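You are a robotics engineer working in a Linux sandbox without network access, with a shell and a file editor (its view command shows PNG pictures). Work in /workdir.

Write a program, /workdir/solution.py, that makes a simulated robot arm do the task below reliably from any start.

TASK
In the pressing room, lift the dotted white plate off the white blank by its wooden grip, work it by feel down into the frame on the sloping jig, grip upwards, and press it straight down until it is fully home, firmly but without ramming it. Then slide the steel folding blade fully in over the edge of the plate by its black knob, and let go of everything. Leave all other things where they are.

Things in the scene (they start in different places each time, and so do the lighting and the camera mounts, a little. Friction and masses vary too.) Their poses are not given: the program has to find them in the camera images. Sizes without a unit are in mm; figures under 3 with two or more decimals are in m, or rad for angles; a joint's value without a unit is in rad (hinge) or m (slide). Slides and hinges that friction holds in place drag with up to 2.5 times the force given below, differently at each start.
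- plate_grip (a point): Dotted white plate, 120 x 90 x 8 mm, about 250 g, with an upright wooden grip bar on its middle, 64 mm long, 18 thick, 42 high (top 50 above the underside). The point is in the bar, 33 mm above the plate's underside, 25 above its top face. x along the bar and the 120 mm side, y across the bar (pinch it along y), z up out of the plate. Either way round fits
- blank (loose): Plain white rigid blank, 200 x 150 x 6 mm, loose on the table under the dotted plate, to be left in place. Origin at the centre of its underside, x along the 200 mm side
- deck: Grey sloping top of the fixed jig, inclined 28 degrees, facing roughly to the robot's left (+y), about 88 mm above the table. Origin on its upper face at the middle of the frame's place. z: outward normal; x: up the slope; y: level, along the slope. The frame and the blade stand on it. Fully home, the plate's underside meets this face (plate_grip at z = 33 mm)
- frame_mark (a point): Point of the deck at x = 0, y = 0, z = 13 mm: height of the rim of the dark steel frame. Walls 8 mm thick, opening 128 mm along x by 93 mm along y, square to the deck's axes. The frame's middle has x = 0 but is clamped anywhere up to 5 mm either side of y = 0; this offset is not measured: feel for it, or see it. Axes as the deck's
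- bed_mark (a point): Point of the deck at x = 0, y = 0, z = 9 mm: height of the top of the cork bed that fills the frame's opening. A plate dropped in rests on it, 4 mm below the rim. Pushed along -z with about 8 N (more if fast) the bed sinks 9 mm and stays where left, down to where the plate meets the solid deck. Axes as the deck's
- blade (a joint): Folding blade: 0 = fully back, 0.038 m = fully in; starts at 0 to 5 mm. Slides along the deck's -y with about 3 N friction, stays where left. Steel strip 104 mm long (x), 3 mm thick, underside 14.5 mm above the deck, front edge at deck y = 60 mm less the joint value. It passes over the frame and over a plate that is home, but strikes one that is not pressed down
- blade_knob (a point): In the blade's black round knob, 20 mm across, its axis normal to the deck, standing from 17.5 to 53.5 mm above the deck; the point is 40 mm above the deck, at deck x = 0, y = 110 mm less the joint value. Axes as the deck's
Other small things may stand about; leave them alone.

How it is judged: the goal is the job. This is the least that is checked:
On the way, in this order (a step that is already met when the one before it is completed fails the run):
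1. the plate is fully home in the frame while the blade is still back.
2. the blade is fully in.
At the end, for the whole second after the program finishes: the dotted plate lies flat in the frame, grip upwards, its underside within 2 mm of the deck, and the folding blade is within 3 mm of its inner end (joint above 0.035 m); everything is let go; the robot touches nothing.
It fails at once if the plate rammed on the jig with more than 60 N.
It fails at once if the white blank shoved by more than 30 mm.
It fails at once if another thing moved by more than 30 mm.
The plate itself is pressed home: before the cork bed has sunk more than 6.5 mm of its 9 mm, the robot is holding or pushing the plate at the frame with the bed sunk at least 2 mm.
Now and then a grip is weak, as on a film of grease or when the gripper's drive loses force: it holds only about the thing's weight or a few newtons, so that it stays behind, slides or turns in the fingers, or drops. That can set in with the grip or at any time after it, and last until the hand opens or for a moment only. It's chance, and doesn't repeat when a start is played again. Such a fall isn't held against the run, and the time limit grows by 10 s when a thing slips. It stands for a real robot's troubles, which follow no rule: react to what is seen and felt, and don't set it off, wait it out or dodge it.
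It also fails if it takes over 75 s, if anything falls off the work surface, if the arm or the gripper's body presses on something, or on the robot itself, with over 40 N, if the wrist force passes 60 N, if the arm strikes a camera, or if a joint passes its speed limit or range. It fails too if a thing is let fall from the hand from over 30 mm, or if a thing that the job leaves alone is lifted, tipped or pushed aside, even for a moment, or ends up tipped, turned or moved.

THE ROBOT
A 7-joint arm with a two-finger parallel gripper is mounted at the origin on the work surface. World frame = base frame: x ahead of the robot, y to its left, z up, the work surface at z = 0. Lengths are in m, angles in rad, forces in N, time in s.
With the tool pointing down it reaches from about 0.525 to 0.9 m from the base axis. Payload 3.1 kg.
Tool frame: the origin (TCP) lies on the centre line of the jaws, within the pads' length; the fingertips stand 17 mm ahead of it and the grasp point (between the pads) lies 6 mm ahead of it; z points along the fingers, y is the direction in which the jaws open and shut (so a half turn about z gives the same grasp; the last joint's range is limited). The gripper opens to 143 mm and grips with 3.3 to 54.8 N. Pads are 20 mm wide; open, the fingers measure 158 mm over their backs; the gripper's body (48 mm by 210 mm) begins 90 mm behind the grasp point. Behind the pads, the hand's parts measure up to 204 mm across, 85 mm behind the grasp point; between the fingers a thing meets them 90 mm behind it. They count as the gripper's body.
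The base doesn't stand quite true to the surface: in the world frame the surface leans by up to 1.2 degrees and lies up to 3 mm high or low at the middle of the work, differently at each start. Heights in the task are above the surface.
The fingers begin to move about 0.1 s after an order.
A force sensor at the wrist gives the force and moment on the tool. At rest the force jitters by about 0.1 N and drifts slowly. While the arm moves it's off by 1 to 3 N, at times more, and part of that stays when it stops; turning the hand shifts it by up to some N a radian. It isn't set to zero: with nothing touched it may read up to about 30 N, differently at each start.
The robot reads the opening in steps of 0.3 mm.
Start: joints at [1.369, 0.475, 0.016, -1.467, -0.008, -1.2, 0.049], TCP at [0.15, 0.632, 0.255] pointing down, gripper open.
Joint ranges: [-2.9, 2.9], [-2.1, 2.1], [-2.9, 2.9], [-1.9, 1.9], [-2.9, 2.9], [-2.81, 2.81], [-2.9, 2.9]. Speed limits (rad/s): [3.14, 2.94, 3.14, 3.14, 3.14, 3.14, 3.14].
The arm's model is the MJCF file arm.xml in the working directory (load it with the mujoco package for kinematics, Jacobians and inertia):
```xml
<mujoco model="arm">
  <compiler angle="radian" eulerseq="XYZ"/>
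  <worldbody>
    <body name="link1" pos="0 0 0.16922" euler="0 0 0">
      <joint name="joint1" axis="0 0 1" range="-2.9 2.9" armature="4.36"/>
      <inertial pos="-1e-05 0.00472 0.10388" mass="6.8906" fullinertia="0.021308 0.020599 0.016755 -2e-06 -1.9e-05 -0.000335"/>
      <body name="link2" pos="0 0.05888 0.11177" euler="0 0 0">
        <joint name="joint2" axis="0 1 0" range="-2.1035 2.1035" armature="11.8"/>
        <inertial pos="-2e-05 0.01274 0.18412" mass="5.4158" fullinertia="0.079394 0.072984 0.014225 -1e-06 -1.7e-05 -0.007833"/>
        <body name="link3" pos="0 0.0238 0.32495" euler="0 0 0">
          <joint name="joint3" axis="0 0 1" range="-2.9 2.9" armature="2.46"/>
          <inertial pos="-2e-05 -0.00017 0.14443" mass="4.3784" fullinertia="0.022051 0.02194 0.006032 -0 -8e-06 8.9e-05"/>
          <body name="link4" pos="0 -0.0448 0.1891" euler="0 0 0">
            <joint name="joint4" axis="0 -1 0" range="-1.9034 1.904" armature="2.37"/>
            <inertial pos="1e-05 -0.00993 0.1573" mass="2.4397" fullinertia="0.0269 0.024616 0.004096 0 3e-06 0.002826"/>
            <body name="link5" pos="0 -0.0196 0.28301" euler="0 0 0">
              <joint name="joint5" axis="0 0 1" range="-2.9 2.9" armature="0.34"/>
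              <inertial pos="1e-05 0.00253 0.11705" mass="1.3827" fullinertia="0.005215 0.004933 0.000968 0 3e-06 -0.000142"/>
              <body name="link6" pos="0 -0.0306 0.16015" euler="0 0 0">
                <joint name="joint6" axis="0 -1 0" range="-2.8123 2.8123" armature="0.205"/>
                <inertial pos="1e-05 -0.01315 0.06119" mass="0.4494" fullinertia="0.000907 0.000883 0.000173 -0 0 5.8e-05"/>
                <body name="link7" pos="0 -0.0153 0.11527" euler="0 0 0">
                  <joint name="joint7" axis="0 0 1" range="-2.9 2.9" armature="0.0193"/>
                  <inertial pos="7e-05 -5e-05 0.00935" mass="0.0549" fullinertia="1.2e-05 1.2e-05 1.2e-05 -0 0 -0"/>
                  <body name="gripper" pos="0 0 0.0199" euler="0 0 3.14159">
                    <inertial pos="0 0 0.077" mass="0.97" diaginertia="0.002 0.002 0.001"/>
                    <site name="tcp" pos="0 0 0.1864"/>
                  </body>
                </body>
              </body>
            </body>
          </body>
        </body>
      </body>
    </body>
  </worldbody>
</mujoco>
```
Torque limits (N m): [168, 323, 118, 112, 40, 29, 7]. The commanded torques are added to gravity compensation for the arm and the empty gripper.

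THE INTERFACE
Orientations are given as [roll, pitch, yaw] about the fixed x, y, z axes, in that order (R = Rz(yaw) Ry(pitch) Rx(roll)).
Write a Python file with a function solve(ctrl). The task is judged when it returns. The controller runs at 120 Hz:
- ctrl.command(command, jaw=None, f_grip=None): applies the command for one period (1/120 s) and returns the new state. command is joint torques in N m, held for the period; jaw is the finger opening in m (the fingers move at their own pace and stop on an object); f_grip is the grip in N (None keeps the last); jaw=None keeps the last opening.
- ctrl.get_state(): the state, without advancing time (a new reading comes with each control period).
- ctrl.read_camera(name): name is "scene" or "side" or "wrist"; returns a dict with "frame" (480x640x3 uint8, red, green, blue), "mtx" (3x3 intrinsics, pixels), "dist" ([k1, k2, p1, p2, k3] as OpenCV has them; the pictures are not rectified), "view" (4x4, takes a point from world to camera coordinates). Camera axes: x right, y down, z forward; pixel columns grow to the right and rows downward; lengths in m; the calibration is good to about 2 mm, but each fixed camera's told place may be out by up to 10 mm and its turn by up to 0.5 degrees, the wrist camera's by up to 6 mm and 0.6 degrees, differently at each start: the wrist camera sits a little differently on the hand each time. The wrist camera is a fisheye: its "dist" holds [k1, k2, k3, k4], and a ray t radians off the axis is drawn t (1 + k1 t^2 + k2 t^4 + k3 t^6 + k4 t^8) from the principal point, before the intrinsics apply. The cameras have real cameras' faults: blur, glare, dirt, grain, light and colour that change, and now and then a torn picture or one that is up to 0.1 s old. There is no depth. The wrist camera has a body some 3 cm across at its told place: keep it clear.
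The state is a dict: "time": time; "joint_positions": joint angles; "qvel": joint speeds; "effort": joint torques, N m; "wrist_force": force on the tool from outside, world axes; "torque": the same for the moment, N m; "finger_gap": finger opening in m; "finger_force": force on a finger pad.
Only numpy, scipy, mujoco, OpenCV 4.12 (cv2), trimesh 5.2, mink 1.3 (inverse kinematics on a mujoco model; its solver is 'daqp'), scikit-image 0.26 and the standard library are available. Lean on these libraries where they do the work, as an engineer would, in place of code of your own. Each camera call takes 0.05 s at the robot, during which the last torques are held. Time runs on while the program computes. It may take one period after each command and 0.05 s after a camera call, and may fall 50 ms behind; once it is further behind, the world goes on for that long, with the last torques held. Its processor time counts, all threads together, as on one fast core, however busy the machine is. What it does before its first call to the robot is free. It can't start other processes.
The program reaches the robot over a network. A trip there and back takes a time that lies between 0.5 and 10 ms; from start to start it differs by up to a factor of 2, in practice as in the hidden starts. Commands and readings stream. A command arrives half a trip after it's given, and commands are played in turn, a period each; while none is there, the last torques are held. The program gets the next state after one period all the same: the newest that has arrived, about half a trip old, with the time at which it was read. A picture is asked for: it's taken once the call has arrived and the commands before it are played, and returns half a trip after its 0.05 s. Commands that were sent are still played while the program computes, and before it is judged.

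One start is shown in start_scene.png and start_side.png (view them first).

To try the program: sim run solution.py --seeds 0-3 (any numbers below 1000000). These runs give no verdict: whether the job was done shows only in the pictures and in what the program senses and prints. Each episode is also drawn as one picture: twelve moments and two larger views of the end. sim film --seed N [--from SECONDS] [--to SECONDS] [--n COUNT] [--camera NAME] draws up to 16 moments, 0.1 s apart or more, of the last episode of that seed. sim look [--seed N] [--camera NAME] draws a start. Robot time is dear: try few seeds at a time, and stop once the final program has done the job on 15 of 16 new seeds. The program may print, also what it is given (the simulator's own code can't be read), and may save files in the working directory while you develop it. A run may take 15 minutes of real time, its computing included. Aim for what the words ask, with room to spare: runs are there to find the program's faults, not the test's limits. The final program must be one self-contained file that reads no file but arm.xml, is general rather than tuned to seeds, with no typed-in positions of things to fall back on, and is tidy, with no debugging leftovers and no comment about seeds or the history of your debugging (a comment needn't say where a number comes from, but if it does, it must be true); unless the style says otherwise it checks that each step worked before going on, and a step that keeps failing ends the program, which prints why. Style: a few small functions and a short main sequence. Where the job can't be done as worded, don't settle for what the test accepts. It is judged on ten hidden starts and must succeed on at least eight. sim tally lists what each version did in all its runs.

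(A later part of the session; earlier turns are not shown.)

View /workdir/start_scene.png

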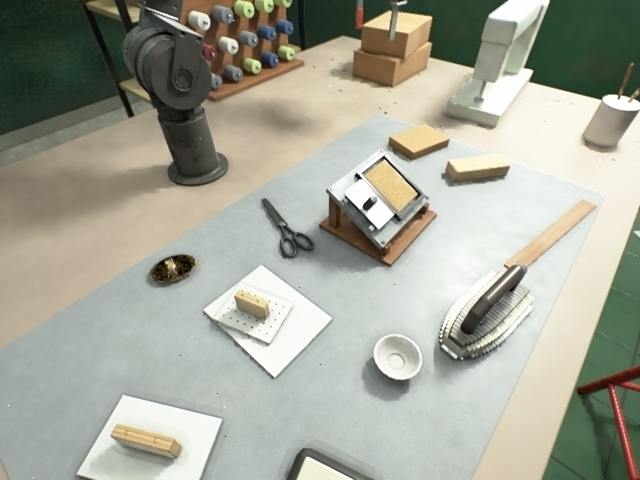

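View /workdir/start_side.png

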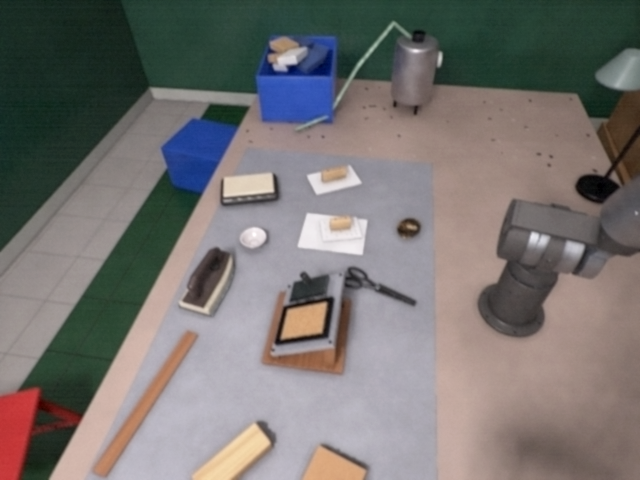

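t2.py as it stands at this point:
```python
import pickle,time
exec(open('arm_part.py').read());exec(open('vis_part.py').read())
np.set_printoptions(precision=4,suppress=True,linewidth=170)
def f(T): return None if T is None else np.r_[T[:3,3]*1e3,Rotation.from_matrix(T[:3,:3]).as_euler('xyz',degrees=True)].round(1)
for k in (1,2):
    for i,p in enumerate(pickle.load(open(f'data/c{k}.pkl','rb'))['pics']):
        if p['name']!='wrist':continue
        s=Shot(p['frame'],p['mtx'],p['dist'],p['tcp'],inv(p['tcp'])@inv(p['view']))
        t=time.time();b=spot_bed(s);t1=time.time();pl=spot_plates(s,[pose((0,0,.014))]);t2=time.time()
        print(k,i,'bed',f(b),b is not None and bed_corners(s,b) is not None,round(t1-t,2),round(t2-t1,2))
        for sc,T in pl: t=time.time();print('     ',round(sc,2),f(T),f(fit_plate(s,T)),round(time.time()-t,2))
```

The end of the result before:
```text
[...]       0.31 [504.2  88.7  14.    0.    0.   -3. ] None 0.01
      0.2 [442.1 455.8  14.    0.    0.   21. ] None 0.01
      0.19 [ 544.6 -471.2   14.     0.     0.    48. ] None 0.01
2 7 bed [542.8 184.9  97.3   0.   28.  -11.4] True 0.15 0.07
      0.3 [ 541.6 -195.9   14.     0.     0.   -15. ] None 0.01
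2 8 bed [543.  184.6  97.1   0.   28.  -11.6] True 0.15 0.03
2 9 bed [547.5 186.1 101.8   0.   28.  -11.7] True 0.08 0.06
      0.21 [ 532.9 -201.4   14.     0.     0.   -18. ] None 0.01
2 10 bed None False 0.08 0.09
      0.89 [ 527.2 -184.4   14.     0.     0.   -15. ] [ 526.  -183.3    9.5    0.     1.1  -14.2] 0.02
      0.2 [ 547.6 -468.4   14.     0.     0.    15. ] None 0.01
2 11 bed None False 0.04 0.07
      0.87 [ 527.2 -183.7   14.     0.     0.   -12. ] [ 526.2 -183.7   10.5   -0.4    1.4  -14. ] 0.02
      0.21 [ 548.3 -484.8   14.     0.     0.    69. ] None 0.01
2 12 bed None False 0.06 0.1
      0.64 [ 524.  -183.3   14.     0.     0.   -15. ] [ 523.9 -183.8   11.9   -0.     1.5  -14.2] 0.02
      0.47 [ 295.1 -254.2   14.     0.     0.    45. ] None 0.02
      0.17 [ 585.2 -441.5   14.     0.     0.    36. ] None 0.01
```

```bash
cd /workdir; cat > solution.py <<'E'
"""Put the dotted plate into the frame on the sloping jig, press it home and slide the folding blade in.

Poses are 4x4 matrices, lengths are in metres. `plate` is the middle of the plate's top face and `bed` the middle
of the cork before it sinks; both have z pointing out of the face, and `bed` has the deck's axes.
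"""
import cv2
import mink
import mujoco
import numpy as np
from numpy.linalg import inv, norm
from scipy.optimize import least_squares
from scipy.spatial.transform import Rotation

DT = 1 / 120
TORQUE_MAX = 0.8 * np.array([168, 323, 118, 112, 40, 29, 7])
BANDWIDTH = np.array([25, 25, 25, 25, 30, 30, 35])  # rad/s, of each joint's servo
SWIVEL = -0.55  # joint 3; swinging the elbow out lets the hand work close to the base
GIVE = 0.0015  # m/s of yielding per newton
FINGERTIP = 0.017

SLOPE = np.radians(28)
BED_HEIGHT = 0.096  # of the cork's middle above the table
BED_TRAVEL = 0.009
PLATE_THICKNESS = 0.008
PLATE_HEIGHT = 0.014  # of its top face, lying on the blank
BAR, KNOB = 0.018, 0.020
TOUCH_FORCE, PRESS_FORCE, BLADE_FORCE = 6.0, 32.0, 18.0

# The dot pitch and the cork's size were measured in the wrist camera's pictures.
PITCH = 0.0156
CORK = np.array([0.114, 0.084])
GRID = np.array([(i, j, 0) for i in range(-4, 5) for j in range(-3, 4) if j or abs(i) > 2])
ON_PLATE = (abs(GRID) <= (3, 2, 0)).all(1)  # the outer ring of GRID lies off the plate and has no dots
DOTS = GRID[ON_PLATE] * PITCH
CORNERS = np.array([(1, 1, 0), (-1, 1, 0), (-1, -1, 0), (1, -1, 0)]) * np.r_[CORK / 2, 0]
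ANY_TURN = np.radians(np.arange(-90, 90, 3))


class StepFailed(Exception):
    """A step's check did not pass."""


def check(condition, why):
    if not condition:
        raise StepFailed(why)


def pose(xyz=(0, 0, 0), rotvec=(0, 0, 0)):
    T = np.eye(4)
    T[:3, :3], T[:3, 3] = Rotation.from_rotvec(rotvec).as_matrix(), xyz
    return T


def apply(T, points):
    return points @ T[:3, :3].T + T[:3, 3]


def nudge(T, x):
    return T @ pose(x[:3], x[3:6])


def tilt(T):
    return np.arccos(np.clip(T[2, 2], -1, 1))


FACING = pose(rotvec=(0, np.pi, 0))  # turns a face's frame into that of a hand pointing at it
HALF_TURN = pose(rotvec=(0, 0, np.pi))
GRASP = pose((0, 0, FINGERTIP + 0.003)) @ FACING  # the hand on the plate, fingertips just clear of its top face


# ---------------------------------------------------------------- the robot

class Robot:
    """Cartesian moves and force-guided moves on top of a joint servo, and the wrist camera."""

    def __init__(self, ctrl):
        self.ctrl = ctrl
        self.model = mujoco.MjModel.from_xml_path("arm.xml")
        self.data = mujoco.MjData(self.model)
        self.ik = mink.Configuration(self.model)
        self.reach = mink.FrameTask("tcp", "site", 1.0, 0.3)
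        self.posture = mink.PostureTask(self.model, [0, 0, 0.003, 0, 0, 0, 0])
        self.limits = [mink.ConfigurationLimit(self.model, min_distance_from_limits=0.03),
                       mink.VelocityLimit(self.model, {f"joint{i}": 2.0 for i in range(1, 8)})]
        self.state = ctrl.get_state()
        self.ik.update(np.array(self.state["joint_positions"]))
        self.posture.set_target(self.ik.q)
        self.goal = self.tcp()
        self.speed, self.integral = np.zeros(7), np.zeros(7)
        self.force, self.zero = np.array(self.state["wrist_force"]), np.zeros(3)
        self.mount = inv(self.goal) @ inv(ctrl.read_camera("wrist")["view"])

    def tcp(self):
        self.data.qpos[:] = self.state["joint_positions"]
        mujoco.mj_kinematics(self.model, self.data)
        T = pose(self.data.site_xpos[0])
        T[:3, :3] = self.data.site_xmat[0].reshape(3, 3)
        return T

    def step(self, **jaw):
        """One control period towards self.goal."""
        self.reach.set_target(mink.SE3.from_matrix(self.goal))
        error = self.ik.q - self.state["joint_positions"]
        speed = mink.solve_ik(self.ik, [self.reach, self.posture], DT, "daqp", damping=1e-7, limits=self.limits)
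        self.ik.integrate_inplace(speed, DT)
        accel, self.speed = np.clip((speed - self.speed) / DT, -12, 12), speed
        self.data.qpos[:] = self.state["joint_positions"]
        mujoco.mj_forward(self.model, self.data)
        inertia = np.zeros((7, 7))
        mujoco.mj_fullM(self.model, self.data, inertia)
        spring = inertia @ (BANDWIDTH**2 * error)
        self.integral = np.clip(self.integral + 5 * DT * spring, -0.3 * TORQUE_MAX, 0.3 * TORQUE_MAX)
        torque = spring + self.integral + inertia @ (accel + 1.6 * BANDWIDTH * (speed - self.state["qvel"]))
        self.state = self.ctrl.command(np.clip(torque, -TORQUE_MAX, TORQUE_MAX), **jaw)
        self.force += 0.4 * (self.state["wrist_force"] - self.force)

    def wait(self, seconds):
        for _ in range(round(seconds / DT)):
            self.step()

    def rest(self):
        """Leave the arm standing on its gravity compensation, as it must while the program computes."""
        self.state = self.ctrl.command(np.zeros(7))

    def move(self, goal, speed=0.35):
        start, posture = self.goal, self.posture.target_q
        turn = Rotation.from_matrix(start[:3, :3].T @ goal[:3, :3]).as_rotvec()
        shift = goal[:3, 3] - start[:3, 3]
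        duration = max(norm(shift) / speed, 2.2 * norm(shift)**0.5, norm(turn) / 0.9, 1.3 * norm(turn)**0.5, 0.2)
        for t in np.linspace(0, 1, round(duration / DT)):
            s = t**3 * (10 - 15 * t + 6 * t**2)
            self.goal = pose(s * shift) @ start @ pose(rotvec=s * turn)
            self.posture.set_target(posture + s * (SWIVEL - posture))
            self.step()

    def jaws(self, opening, force=50.0):
        """Open or close the fingers and return the gap at which they stop."""
        self.step(jaw=opening, f_grip=force)
        gaps = []
        while len(gaps) < 36 or (np.ptp(gaps[-15:]) > 0.0005 and len(gaps) < 360):
            self.step()
            gaps.append(self.state["finger_gap"])
        return gaps[-1]

    def tare(self):
        self.wait(0.25)
        self.zero = self.force.copy()

    def feel(self, axis, force, reach, speed=0.012, slide=(0, 0, 0)):
        """Advance along `axis` until it resists steadily with `force` (True) or `reach` is used up (False).

        The hand yields to sideways forces, and can `slide` slowly sideways by a given shift meanwhile.
        """
        travel, sliding = [0.0], round(norm(slide) / 0.005 / DT)
        while travel[-1] < reach and len(travel) < 8 / DT:
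            felt = self.force - self.zero
            sideways = felt - (felt @ axis) * axis
            advance = np.clip(GIVE * (force + felt @ axis), -0.03, min(speed, 0.002 * len(travel))) * DT
            shift = advance * axis + GIVE * DT * sideways * max(0, 1 - 4 / (norm(sideways) + 1e-9))
            self.goal = pose(shift + np.divide(slide, sliding) if len(travel) <= sliding else shift) @ self.goal
            self.step()
            travel.append(travel[-1] + advance)
            if len(travel) > max(30, sliding) and np.ptp(travel[-30:]) < 0.0004:
                return True
        return False

    def look(self):
        """A wrist picture at rest: the median of three, against grain and torn or late frames."""
        self.wait(0.25)
        self.rest()
        pictures = [self.ctrl.read_camera("wrist") for _ in range(3)]
        self.rest()
        a, b, c = (picture["frame"] for picture in pictures)
        median = np.maximum(np.minimum(a, b), np.minimum(np.maximum(a, b), c))
        return Shot(median, pictures[0]["mtx"], pictures[0]["dist"], self.tcp(), self.mount)


# ---------------------------------------------------------------- seeing

class Shot:
    """A fisheye picture with the pose of the hand, and of the camera on the hand."""

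    def __init__(self, frame, mtx, dist, tcp, mount):
        self.rgb, self.mtx, self.dist, self.tcp, self.mount = frame.astype(np.float32), mtx, dist, tcp, mount

    def project(self, points):
        local = apply(inv(self.tcp @ self.mount), points).reshape(-1, 1, 3)
        return cv2.fisheye.projectPoints(local, np.zeros(3), np.zeros(3), self.mtx, self.dist)[0][:, 0]

    def on_plane(self, pixels, T):
        """Where the pixels' rays meet the xy plane of T, in T's coordinates."""
        camera = inv(T) @ self.tcp @ self.mount
        xy = cv2.fisheye.undistortPoints(np.reshape(pixels, (-1, 1, 2)).astype(float), self.mtx, self.dist)[:, 0]
        rays = np.c_[xy, np.ones(len(xy))] @ camera[:3, :3].T
        return camera[:3, 3] - rays * (camera[2, 3] / rays[:, 2:])

    def flatten(self, T, half):
        """Picture of the xy plane of T at 1 mm a pixel, with T's origin at pixel (half, half)."""
        to_plane = np.array([[1, 0, -half], [0, 1, -half], [0, 0, 1000]]) * 1e-3
        to_ray = (inv(self.tcp @ self.mount) @ T)[:3, [0, 1, 3]] @ to_plane
        maps = cv2.fisheye.initUndistortRectifyMap(self.mtx, self.dist, np.eye(3), inv(to_ray),
                                                   (2 * half + 1,) * 2, cv2.CV_32FC1)
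        return cv2.remap(self.rgb, *maps, cv2.INTER_LINEAR, borderMode=cv2.BORDER_REPLICATE)


def tan_patches(shot):
    """Outlines of wood- or cork-coloured patches, each with the log brightness of its surround against its own."""
    log = np.log(cv2.GaussianBlur(shot.rgb, (0, 0), 1.0) + 8)
    lit = log[..., 1] > np.percentile(log[..., 1], 40)
    log -= np.median((log - log[..., 1:2])[lit][::7], axis=0)
    warmth, redness = log[..., 0] - log[..., 2], log[..., 0] - log[..., 1]
    for level in (0.15, 0.25, 0.35):
        mask = ((warmth > level) & (redness < 0.75 * warmth)).astype(np.uint8)
        mask = cv2.morphologyEx(mask, cv2.MORPH_OPEN, np.ones((5, 5), np.uint8))
        for outline in cv2.findContours(mask, cv2.RETR_EXTERNAL, cv2.CHAIN_APPROX_NONE)[0]:
            if cv2.contourArea(outline) > 200:
                inside = cv2.drawContours(np.zeros_like(mask), [outline], 0, 1, -1)
                ring = cv2.drawContours(np.zeros_like(mask), [outline], 0, 1, 11) > inside
                yield outline[:, 0].astype(np.float32), np.median(log[ring, 1]) - np.median(log[inside > 0, 1])


def sloped(x, y, heading, z):
    return pose((x, y, z), (0, 0, heading)) @ pose(rotvec=(0, -SLOPE, 0))


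def spot_bed(shot):
    """Rough pose of the cork: the tan patch with a dark surround that has its shape on the slope. Or None."""
    best, best_error = None, 4.0
    for outline, surround in tan_patches(shot):
        if surround > -0.25:
            continue
        quad = cv2.approxPolyN(cv2.convexHull(outline, clockwise=True), 4).reshape(-1, 2)
        if cv2.contourArea(quad, True) > 0:
            quad = quad[::-1]
        for k in range(4):
            seen = np.roll(quad, k, axis=0)
            level = shot.on_plane(seen, pose((0, 0, BED_HEIGHT)))
            dx, dy, _ = level[0] - level[1]
            fit = least_squares(
                lambda p: np.r_[(shot.project(apply(sloped(*p), CORNERS)) - seen).ravel(), (p[3] - BED_HEIGHT) / 0.003],
                [*level.mean(0)[:2], np.arctan2(dy, dx), BED_HEIGHT], max_nfev=6)
            error = np.sqrt(np.mean(fit.fun**2))
            if error < best_error:
                best, best_error = sloped(*fit.x), error
    return best


def bed_corners(shot, bed):
    """(model points, pixels) of the cork's corners, from lines fitted to its edges. None if an edge is unclear."""
    half, lines = 90, []
    flat = cv2.GaussianBlur(shot.flatten(bed, half), (0, 0), 0.8)
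    tan = 1.5 * flat[..., 0] - flat[..., 2]
    for a, b in zip(CORNERS[:, :2] * 1e3, np.roll(CORNERS[:, :2], -1, axis=0) * 1e3):
        across = np.arange(-10, 10, 0.25)[:, None] * (a + b) / norm(a + b)
        samples = np.linspace(0.9 * a + 0.1 * b, 0.1 * a + 0.9 * b, 30)[:, None] + across
        profiles = cv2.remap(tan, (samples + half).astype(np.float32), None, cv2.INTER_CUBIC)
        steepest = cv2.GaussianBlur(np.gradient(profiles, axis=1), (0, 0), 2, sigmaY=0.5).argmin(1)
        edge = samples[np.arange(30), steepest]
        dx, dy, x, y = cv2.fitLine(edge.astype(np.float32), cv2.DIST_WELSCH, 1.0, 0.01, 0.001).ravel()
        lines.append(np.cross([x, y, 1], [x + dx, y + dy, 1]))
        if np.mean(abs(np.c_[edge, np.ones(30)] @ lines[-1]) < 0.8) < 0.7:
            return None
    corners = np.cross(np.roll(lines, 1, axis=0), lines)
    return CORNERS, shot.project(apply(bed, corners / corners[:, 2:] * (1e-3, 1e-3, 0)))


def dot_map(shot, T, half):
    """How much each place in T's plane looks like a small dark spot: the lesser curvature of the log brightness."""
    log = cv2.GaussianBlur(np.log(shot.flatten(T, half).mean(2) + 8), (0, 0), 1.5)
    xx, yy, xy = (cv2.Sobel(log, -1, *order, scale=0.25) for order in ((2, 0), (0, 2), (1, 1)))
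    return (xx + yy) / 2 - np.hypot((xx - yy) / 2, xy)


def match_grid(shot, T, turns):
    """Best place for the dot grid in T's plane within 35 mm of its origin, as (score up to 1, pose)."""
    spots = cv2.dilate(np.clip(dot_map(shot, T, 120) / 0.003, 0, 1), np.ones((3, 3)))
    matches = []
    for turn in turns:
        offsets = np.rint(apply(pose(rotvec=(0, 0, turn)), GRID * PITCH * 1e3)).astype(int) + 85
        score = sum((1 if on else -0.7) * spots[y:y + 71, x:x + 71] for (x, y, _), on in zip(offsets, ON_PLATE))
        _, top, _, (x, y) = cv2.minMaxLoc(cv2.GaussianBlur(score, (3, 3), 0))
        matches.append((top / len(DOTS), T @ pose(((x - 35) * 1e-3, (y - 35) * 1e-3, 0), (0, 0, turn))))
    return max(matches, key=lambda match: match[0])


def plate_dots(shot, plate):
    """(model points, pixels) of the dots found within 4 mm of where they are expected. None if they are few."""
    spots, model, found = dot_map(shot, plate, 60), [], []
    for dot in DOTS:
        x, y = np.rint(dot[:2] * 1e3).astype(int) + 60
        _, top, _, (i, j) = cv2.minMaxLoc(spots[y - 4:y + 5, x - 4:x + 5])
        if top > 0.002 and 0 < i < 8 and 0 < j < 8:
            x, y = x + i - 4, y + j - 4
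            m = cv2.moments(np.maximum(spots[y - 2:y + 3, x - 2:x + 3] - 0.4 * top, 0))
            model.append(dot)
            found.append((x - 62 + m["m10"] / m["m00"], y - 62 + m["m01"] / m["m00"], 0))
    return (np.array(model), shot.project(apply(plate, np.array(found) * 1e-3))) if len(model) >= 10 else None


def fit_plate(shot, guesses, turns=(-0.05, 0, 0.05)):
    """The plate's pose from its dots in one picture, starting from the best of the guesses. Or None."""
    plate = max((match_grid(shot, guess, turns) for guess in guesses), key=lambda match: match[0])[1]
    for _ in range(3):
        seen = plate_dots(shot, plate)
        if seen is None:
            return None
        fit = least_squares(lambda x: (shot.project(apply(nudge(plate, x), seen[0])) - seen[1]).ravel(), np.zeros(6),
                            loss="soft_l1", f_scale=0.4, x_scale=[1, 1, 1, 10, 10, 10], max_nfev=10)
        plate = nudge(plate, fit.x)
    return plate if np.sum(norm(fit.fun.reshape(-1, 2), axis=1) < 1.0) >= 12 else None


def spot_plates(shot, planes):
    """Places in the given planes where the plate may lie, as (score, pose): dots round a grip-sized tan patch."""
    places, tried = [], []
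    for outline, surround in tan_patches(shot):
        middle = outline.mean(0)
        length = max(cv2.minAreaRect(shot.on_plane(outline, pose((0, 0, 0.05)))[:, :2].astype(np.float32))[1])
        if surround > -0.05 and 0.045 < length < 0.15 and all(norm(middle - other) > 12 for other in tried):
            tried.append(middle)
            for plane in planes:
                foot = shot.on_plane(middle, plane @ pose((0, 0, 0.025)))[0]
                places.append(match_grid(shot, plane @ pose(foot), ANY_TURN))
    return places


def adjust(mount, things, sightings):
    """Fit the camera's mount and the things' poses to sightings (thing's index, shot, model points, pixels)."""
    def unpack(x):
        return [nudge(T, part) for T, part in zip([mount, *things], x.reshape(-1, 6))]

    def misfit(x):
        camera, *poses = unpack(x)
        errors = [x[:3] / 0.012, x[3:6] / 0.02]
        for index, shot, points, pixels in sightings:
            shot.mount = camera
            errors.append((shot.project(apply(poses[index], points)) - pixels).ravel())
        return np.concatenate(errors)

    fit = least_squares(misfit, np.zeros(6 + 6 * len(things)), loss="soft_l1", f_scale=0.4, x_scale="jac", max_nfev=15)
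    check(np.median(abs(fit.fun)) < 0.7, "the close views disagree with one another")
    return unpack(fit.x)


# ---------------------------------------------------------------- the steps

def scan(robot):
    """Pictures from high above the ground in front of the robot, from left to right and back."""
    for bearing, radius in ((0.4, 0.53), (-0.35, 0.53), (0.0, 0.50), (0.25, 0.66), (-0.2, 0.62)):
        robot.move(pose(rotvec=(0, 0, bearing)) @ pose((radius, 0, 0.32), (np.pi, 0, 0)))
        yield robot.look()


def view(robot, thing, distance, turn=(0, 0, 0)):
    """A picture of a thing from `distance` ahead of the TCP, with the hand swung round it by `turn`."""
    robot.move(thing @ pose(rotvec=turn) @ pose((0.035, -0.012, distance)) @ FACING)
    return robot.look()


def nearer_way_round(plate):
    """Of the plate's two equal poses, the one whose grasp puts the camera on the far side from the base."""
    return plate if plate[:2, 0] @ plate[:2, 3] < 0 else plate @ HALF_TURN


def survey(robot):
    """Find the plate and the cork, then measure them and the camera's mount from several close views."""
    bed, places = None, []
    for shot in scan(robot):
        bed = spot_bed(shot) if bed is None else bed
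        places += spot_plates(shot, [pose((0, 0, PLATE_HEIGHT))])
        score, plate = max(places, key=lambda place: place[0], default=(0, None))
        if bed is not None and score > 0.55:
            break
    check(bed is not None, "the frame is not to be seen")
    check(plate is not None, "the dotted plate is not to be seen")

    sightings = []
    for turn in ((0.15, 0, 0.35), (-0.15, 0, -0.35), (0, 0.2, 0), (0, 0, 0)):
        shot = view(robot, bed, 0.12, turn)
        if seen := bed_corners(shot, bed):
            sightings.append((0, shot, *seen))
    check(len(sightings) >= 2, "the cork's edges are unclear")

    plate, bed_views = nearer_way_round(plate), len(sightings)
    robot.move(plate @ pose((0.035, 0, 0.20)) @ FACING)
    for turn in ((0, 0, 0.6), (0, 0, -0.6), (0, -0.35, 0), (0, 0, 0)):
        shot = view(robot, plate, 0.10, turn)
        fitted = fit_plate(shot, [plate])
        if fitted is not None and (seen := plate_dots(shot, fitted)):
            sightings.append((1, shot, *seen))
    check(len(sightings) >= bed_views + 3, "the plate's dots are unclear")
    robot.mount, bed, plate = adjust(robot.mount, [bed, plate], sightings)
    return bed, plate


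def find_plate(robot, bed):
    """Find the plate again, on the jig or on the table, after it has left the hand."""
    planes = [pose((0, 0, PLATE_HEIGHT)), bed @ pose((0, 0, PLATE_THICKNESS))]
    for shot in scan(robot):
        score, guess = max(spot_plates(shot, planes), key=lambda place: place[0], default=(0, None))
        if score > 0.45:
            guess = nearer_way_round(guess)
            plate = fit_plate(view(robot, guess, 0.17), [guess])
            if plate is not None:
                return plate
    raise StepFailed("the plate is not to be seen lying grip upwards")


def held_plate(robot):
    """The plate's pose in the hand's frame, as the camera sees it."""
    check(abs(robot.state["finger_gap"] - BAR) < 0.004, "the plate is not in the fingers")
    shot = robot.look()
    guesses = [shot.tcp @ pose((0, 0, slid), (0, turned, 0)) @ inv(GRASP)
               for slid, turned in ((0, 0), (0.012, 0), (0.025, 0), (0.005, 0.25), (0.005, -0.25))]
    plate = fit_plate(shot, guesses)
    check(plate is not None, "the plate is not where it should be in the hand")
    return inv(shot.tcp) @ plate


def height(bed, plate):
    """Of the plate's underside above the deck."""
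    return (inv(bed) @ plate)[2, 3] - PLATE_THICKNESS + BED_TRAVEL


def grasp(robot, plate):
    robot.step(jaw=0.06)
    robot.move(plate @ pose((0, 0, 0.06)) @ GRASP)
    robot.move(plate @ pose((0, 0, 0.003)) @ GRASP, speed=0.08)
    robot.move(plate @ GRASP)
    check(abs(robot.jaws(0.0) - BAR) < 0.003, "the fingers did not close on the grip")


def carry(robot, bed):
    robot.move(pose((0, 0, 0.02)) @ robot.goal)
    held = held_plate(robot)
    check(norm((held @ GRASP)[:3, 3]) < 0.006, "the plate slipped on being lifted")
    above = bed @ pose((0, 0, 0.072)) @ inv(held)
    beside = robot.goal.copy()
    away = beside[:2, 3] - above[:2, 3]
    beside[:3, 3] = *(above[:2, 3] + away * min(1, 0.26 / norm(away))), above[2, 3] + 0.015
    robot.move(beside)
    robot.move(above)
    robot.move(bed @ pose((0, 0, 0.03)) @ inv(held))


def insert(robot, bed):
    down, across = -bed[:3, 2], bed[:3, 1]
    held = held_plate(robot)
    robot.move(bed @ pose((0, 0, 0.016)) @ inv(held))
    robot.tare()
    for sweep in (0, 0.003, -0.006, 0.009, -0.012):
        robot.feel(down, TOUCH_FORCE, 0.016, slide=sweep * across)
        if height(bed, robot.tcp() @ held) < BED_TRAVEL + 0.002:
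            return held
    raise StepFailed("the plate stays on the rim")


def press(robot, bed):
    robot.feel(-bed[:3, 2], PRESS_FORCE, 0.045)
    robot.feel(-bed[:3, 2], 0, 0.002)


def let_go(robot, opening=0.06):
    robot.jaws(opening)
    robot.move(robot.goal @ pose((0, 0, -0.06)))


def slide_blade(robot, bed):
    inward = -bed[:3, 1]
    robot.step(jaw=0.07)
    robot.move(bed @ pose((0, 0.1, 0.095)) @ FACING)
    robot.move(bed @ pose((0, 0.1, 0.035)) @ FACING, speed=0.08)
    robot.tare()
    gap = robot.jaws(0.0, 25.0)
    stopped = robot.feel(inward, BLADE_FORCE, 0.045, speed=0.02)
    knob = (inv(bed) @ robot.tcp())[1, 3] + (robot.state["finger_gap"] - KNOB) / 2
    robot.feel(inward, 0, 0.002)
    let_go(robot, 0.045)
    check(abs(gap - KNOB) < 0.003, "the fingers did not close on the knob")
    check(stopped and knob < 0.08, "the blade stopped short")


def solve(ctrl):
    robot = Robot(ctrl)
    bed, plate = survey(robot)
    grasp(robot, plate)
    carry(robot, bed)
    held = insert(robot, bed)
    press(robot, bed)
    let_go(robot)
    fit_plate(view(robot, bed, 0.10), [bed])
    slide_blade(robot, bed)
    robot.wait(0.2)
    robot.rest()
E
cat > hooks.py <<'E'

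# ---- development hooks
import pickle, os, traceback, time as _time
np.set_printoptions(precision=2, suppress=True, linewidth=170)
_L, _S, _R, _X = [], [], [], {}
def _f(T):
    if isinstance(T, np.ndarray) and T.shape == (4, 4):
        return np.r_[T[:3,3]*1e3, Rotation.from_matrix(T[:3,:3]).as_euler('xyz',degrees=True)].round(1)
    if isinstance(T, (tuple, list)): return [_f(t) for t in T]
    return T
_step = Robot.step
def step(self, **k):
    _step(self, **k); s = self.state
    if not _R: _R.append(self); _X['mount0'] = self.mount
    _L.append(np.r_[s['time'], self.ik.q, s['joint_positions'], s['wrist_force'], s['torque'], self.zero, s['finger_gap'], s['finger_force'], self.goal[:3,3]])
Robot.step = step
_look = Robot.look
def look(self):
    q = self.state['joint_positions']; s = _look(self)
    _S.append(dict(frame=s.rgb.astype('u1'), mtx=s.mtx, dist=s.dist, tcp=s.tcp, mount=s.mount, t=self.state['time'])); return s
Robot.look = look
def _t(): return '%5.1f' % (_R[0].state['time'] if _R else 0)
_feel = Robot.feel
def feel(self, axis, force, *a, **k):
    n = len(_L); r = _feel(self, axis, force, *a, **k); L = np.array(_L[n:])
    print(_t(), '  feel', force, r, 'peak %.1f' % norm(L[:,15:18]-self.zero,axis=1).max(), 'tcp in bed', _f(inv(_X['bed']) @ self.tcp() @ FACING), 'F', _X['bed'][:3,:3].T @ (self.force - self.zero)); return r
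Robot.feel = feel
def _wrap(name):
    fn = globals()[name]
    def w(*a, **k):
        try: r = fn(*a, **k)
        except StepFailed as e: print(_t(), name, 'FAILED', e); raise
        if name == 'adjust':
            if 'bed' not in _X: _X['bed'] = r[1]; _X['sight'] = [(i, dict(mtx=s.mtx, dist=s.dist, tcp=s.tcp), p, u) for i, s, p, u in a[2]]; _X['fit'] = r
            print(_t(), 'adjust n', [len(s[2]) for s in a[2]], 'mount', _f(inv(a[0]) @ r[0]), _f(r[1:]))
        elif name == 'held_plate': print(_t(), name, _f(GRASP @ r))
        elif name == 'fit_plate':
            if 'bed' in _X and r is not None and norm((inv(_X['bed']) @ r)[:3,3]) < .03: print(_t(), 'plate in bed', _f(inv(_X['bed']) @ r))
            elif r is None: print(_t(), 'fit_plate None, shot', len(_S)-1)
        elif name == 'spot_plates': print(_t(), name, [round(float(p[0]),2) for p in r])
        elif name in ('spot_bed', 'find_plate'): print(_t(), name, _f(r))
        return r
    globals()[name] = w
for _n in 'adjust held_plate fit_plate spot_plates spot_bed survey find_plate grasp carry insert press slide_blade'.split(): _wrap(_n)
_solve = solve
def solve(ctrl):
    try: _solve(ctrl)
    except Exception: traceback.print_exc(); print(traceback.format_exc())
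    name = 'data/r%d_%d.pkl' % (len(os.listdir('data')), abs(_L[0][16]*1000))
    print(_t(), 'end', name)
    pickle.dump(dict(log=np.array(_L), shots=_S, **_X), open(name, 'wb'))
E
cat > t3.py <<'E'
import pickle,time
from solution import *
def f(T): return None if T is None else np.r_[T[:3,3]*1e3,Rotation.from_matrix(T[:3,:3]).as_euler('xyz',degrees=True)].round(1)
for k in (1,2):
    for i,p in enumerate(pickle.load(open(f'data/c{k}.pkl','rb'))['pics']):
        if p['name']!='wrist':continue
        s=Shot(p['frame'],p['mtx'],p['dist'],p['tcp'],inv(p['tcp'])@inv(p['view']))
        b=spot_bed(s);print(f(b),b is not None and bed_corners(s,b) is not None,[round(x[0],2) for x in spot_plates(s,[pose((0,0,.014))])])
E
python t3.py && cat solution.py hooks.py > dev.py && sim run dev.py --seeds 4
```

```text
None False []
None False [0.31, 0.72, 0.17]
None False [0.21, 0.58, 0.33]
None False [0.8, 0.27]
None False [0.82]
None False [0.72]
[ 505.5 -200.5  102.3    0.   -28.   174. ] True [0.33, 0.23, 0.12]
None False [0.38, 0.22]
[ 510.5 -198.1   98.5    0.   -28.   173.4] True [0.28, 0.22]
None False [0.27, 0.12]
[543.1 185.8  97.6   0.  -28.  168.4] True [0.27, 0.15, 0.2, 0.16, 0.41]
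[541.5 185.8  97.8   0.  -28.  167. ] True [0.38, 0.2, 0.68, 0.33, 0.19, 0.31]
[542.8 184.9  97.3   0.  -28.  168.6] True [0.3]
[543.  184.6  97.1   0.  -28.  168.4] True []
[547.5 186.1 101.8   0.  -28.  168.3] True [0.21, 0.19]
None False [0.89, 0.2]
None False [0.87, 0.21]
None False [0.47, 0.17, 0.64]
seed 4: ran (20.97 s, 0.33 s of it while the program computed)
  peaks (forces smoothed over 0.04 s; joint_speed as a share of its limit): {'wrist_N': 3.39, 'joint_speed': 0.54}
  printed:
    Traceback (most recent call last):
      File "/workdir/dev.py", line 541, in solve
        try: _solve(ctrl)
             ~~~~~~^^^^^^
      File "/workdir/dev.py", line 487, in solve
        carry(robot, bed)
        ~~~~~^^^^^^^^^^^^
      File "/workdir/dev.py", line 525, in w
        try: r = fn(*a, **k)
                 ~~^^^^^^^^^
      File "/workdir/dev.py", line 436, in carry
        check(norm((held @ GRASP)[:3, 3]) < 0.006, "the plate slipped on being lifted")
        ~~~~~^^^^^^^^^^^^^^^^^^^^^^^^^^^^^^^^^^^^^^^^^^^^^^^^^^^^^^^^^^^^^^^^^^^^^^^^^^
      File "/workdir/dev.py", line 45, in check
        raise StepFailed(why)
    program.StepFailed: the plate slipped on being lifted
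      2.1 spot_bed [543.2 186.   97.2   0.  -28.  168.5]
      2.1 spot_plates [0.3, 0.14, 0.3, 0.1]
      4.1 spot_plates [0.55, 0.9, 0.24, 0.19]
     17.1 adjust n [4, 4, 4, 4, 30, 30, 27, 30] mount [ 0.1  1.7 -4.5 -0.1 -0.1 -0.1] [array([542.1, 185.3,  99.4,  -0.5, -27.7, 168.2]), array([ 526.3, -183.4,   17. ,    0.3,   -0.7,  166. ])]
     19.7 held_plate [-15.8   0.5   0.8  -0.9  -0.8  -0. ]
     19.7 carry FAILED the plate slipped on being lifted
    Traceback (most recent call last):
      File "/workdir/dev.py", line 541, in solve
        try: _solve(ctrl)
             ~~~~~~^^^^^^
      File "/workdir/dev.py", line 487, in solve
        carry(robot, bed)
        ~~~~~^^^^^^^^^^^^
      File "/workdir/dev.py", line 525, in w
        try: r = fn(*a, **k)
                 ~~^^^^^^^^^
      File "/workdir/dev.py", line 436, in carry
        check(norm((held @ GRASP)[:3, 3]) < 0.006, "the plate slipped on being lifted")
        ~~~~~^^^^^^^^^^^^^^^^^^^^^^^^^^^^^^^^^^^^^^^^^^^^^^^^^^^^^^^^^^^^^^^^^^^^^^^^^^
      File "/workdir/dev.py", line 45, in check
        raise StepFailed(why)
    program.StepFailed: the plate slipped on being lifted
    
     19.7 end data/r3_1090.pkl
seed 4 drawn, picture: /workdir/pics/film_4_4.png
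1 run
```

```bash
cd /workdir; cat > show.py <<'E'
import sys,pickle,cv2,numpy as np
S=pickle.load(open(sys.argv[1],'rb'))['shots']
idx=[int(a) for a in sys.argv[2:]] or range(len(S))
ims=[cv2.putText(S[i]['frame'][:400,:,::-1].copy(),'%d t=%.1f'%(i,S[i]['t']),(5,390),0,.8,(0,255,255),2) for i in idx]
while len(ims)%3: ims.append(0*ims[0])
cv2.imwrite('m.png',np.vstack([np.hstack(ims[i:i+3]) for i in range(0,len(ims),3)]))
E
python show.py data/r3_*.pkl
```

View /workdir/m.png

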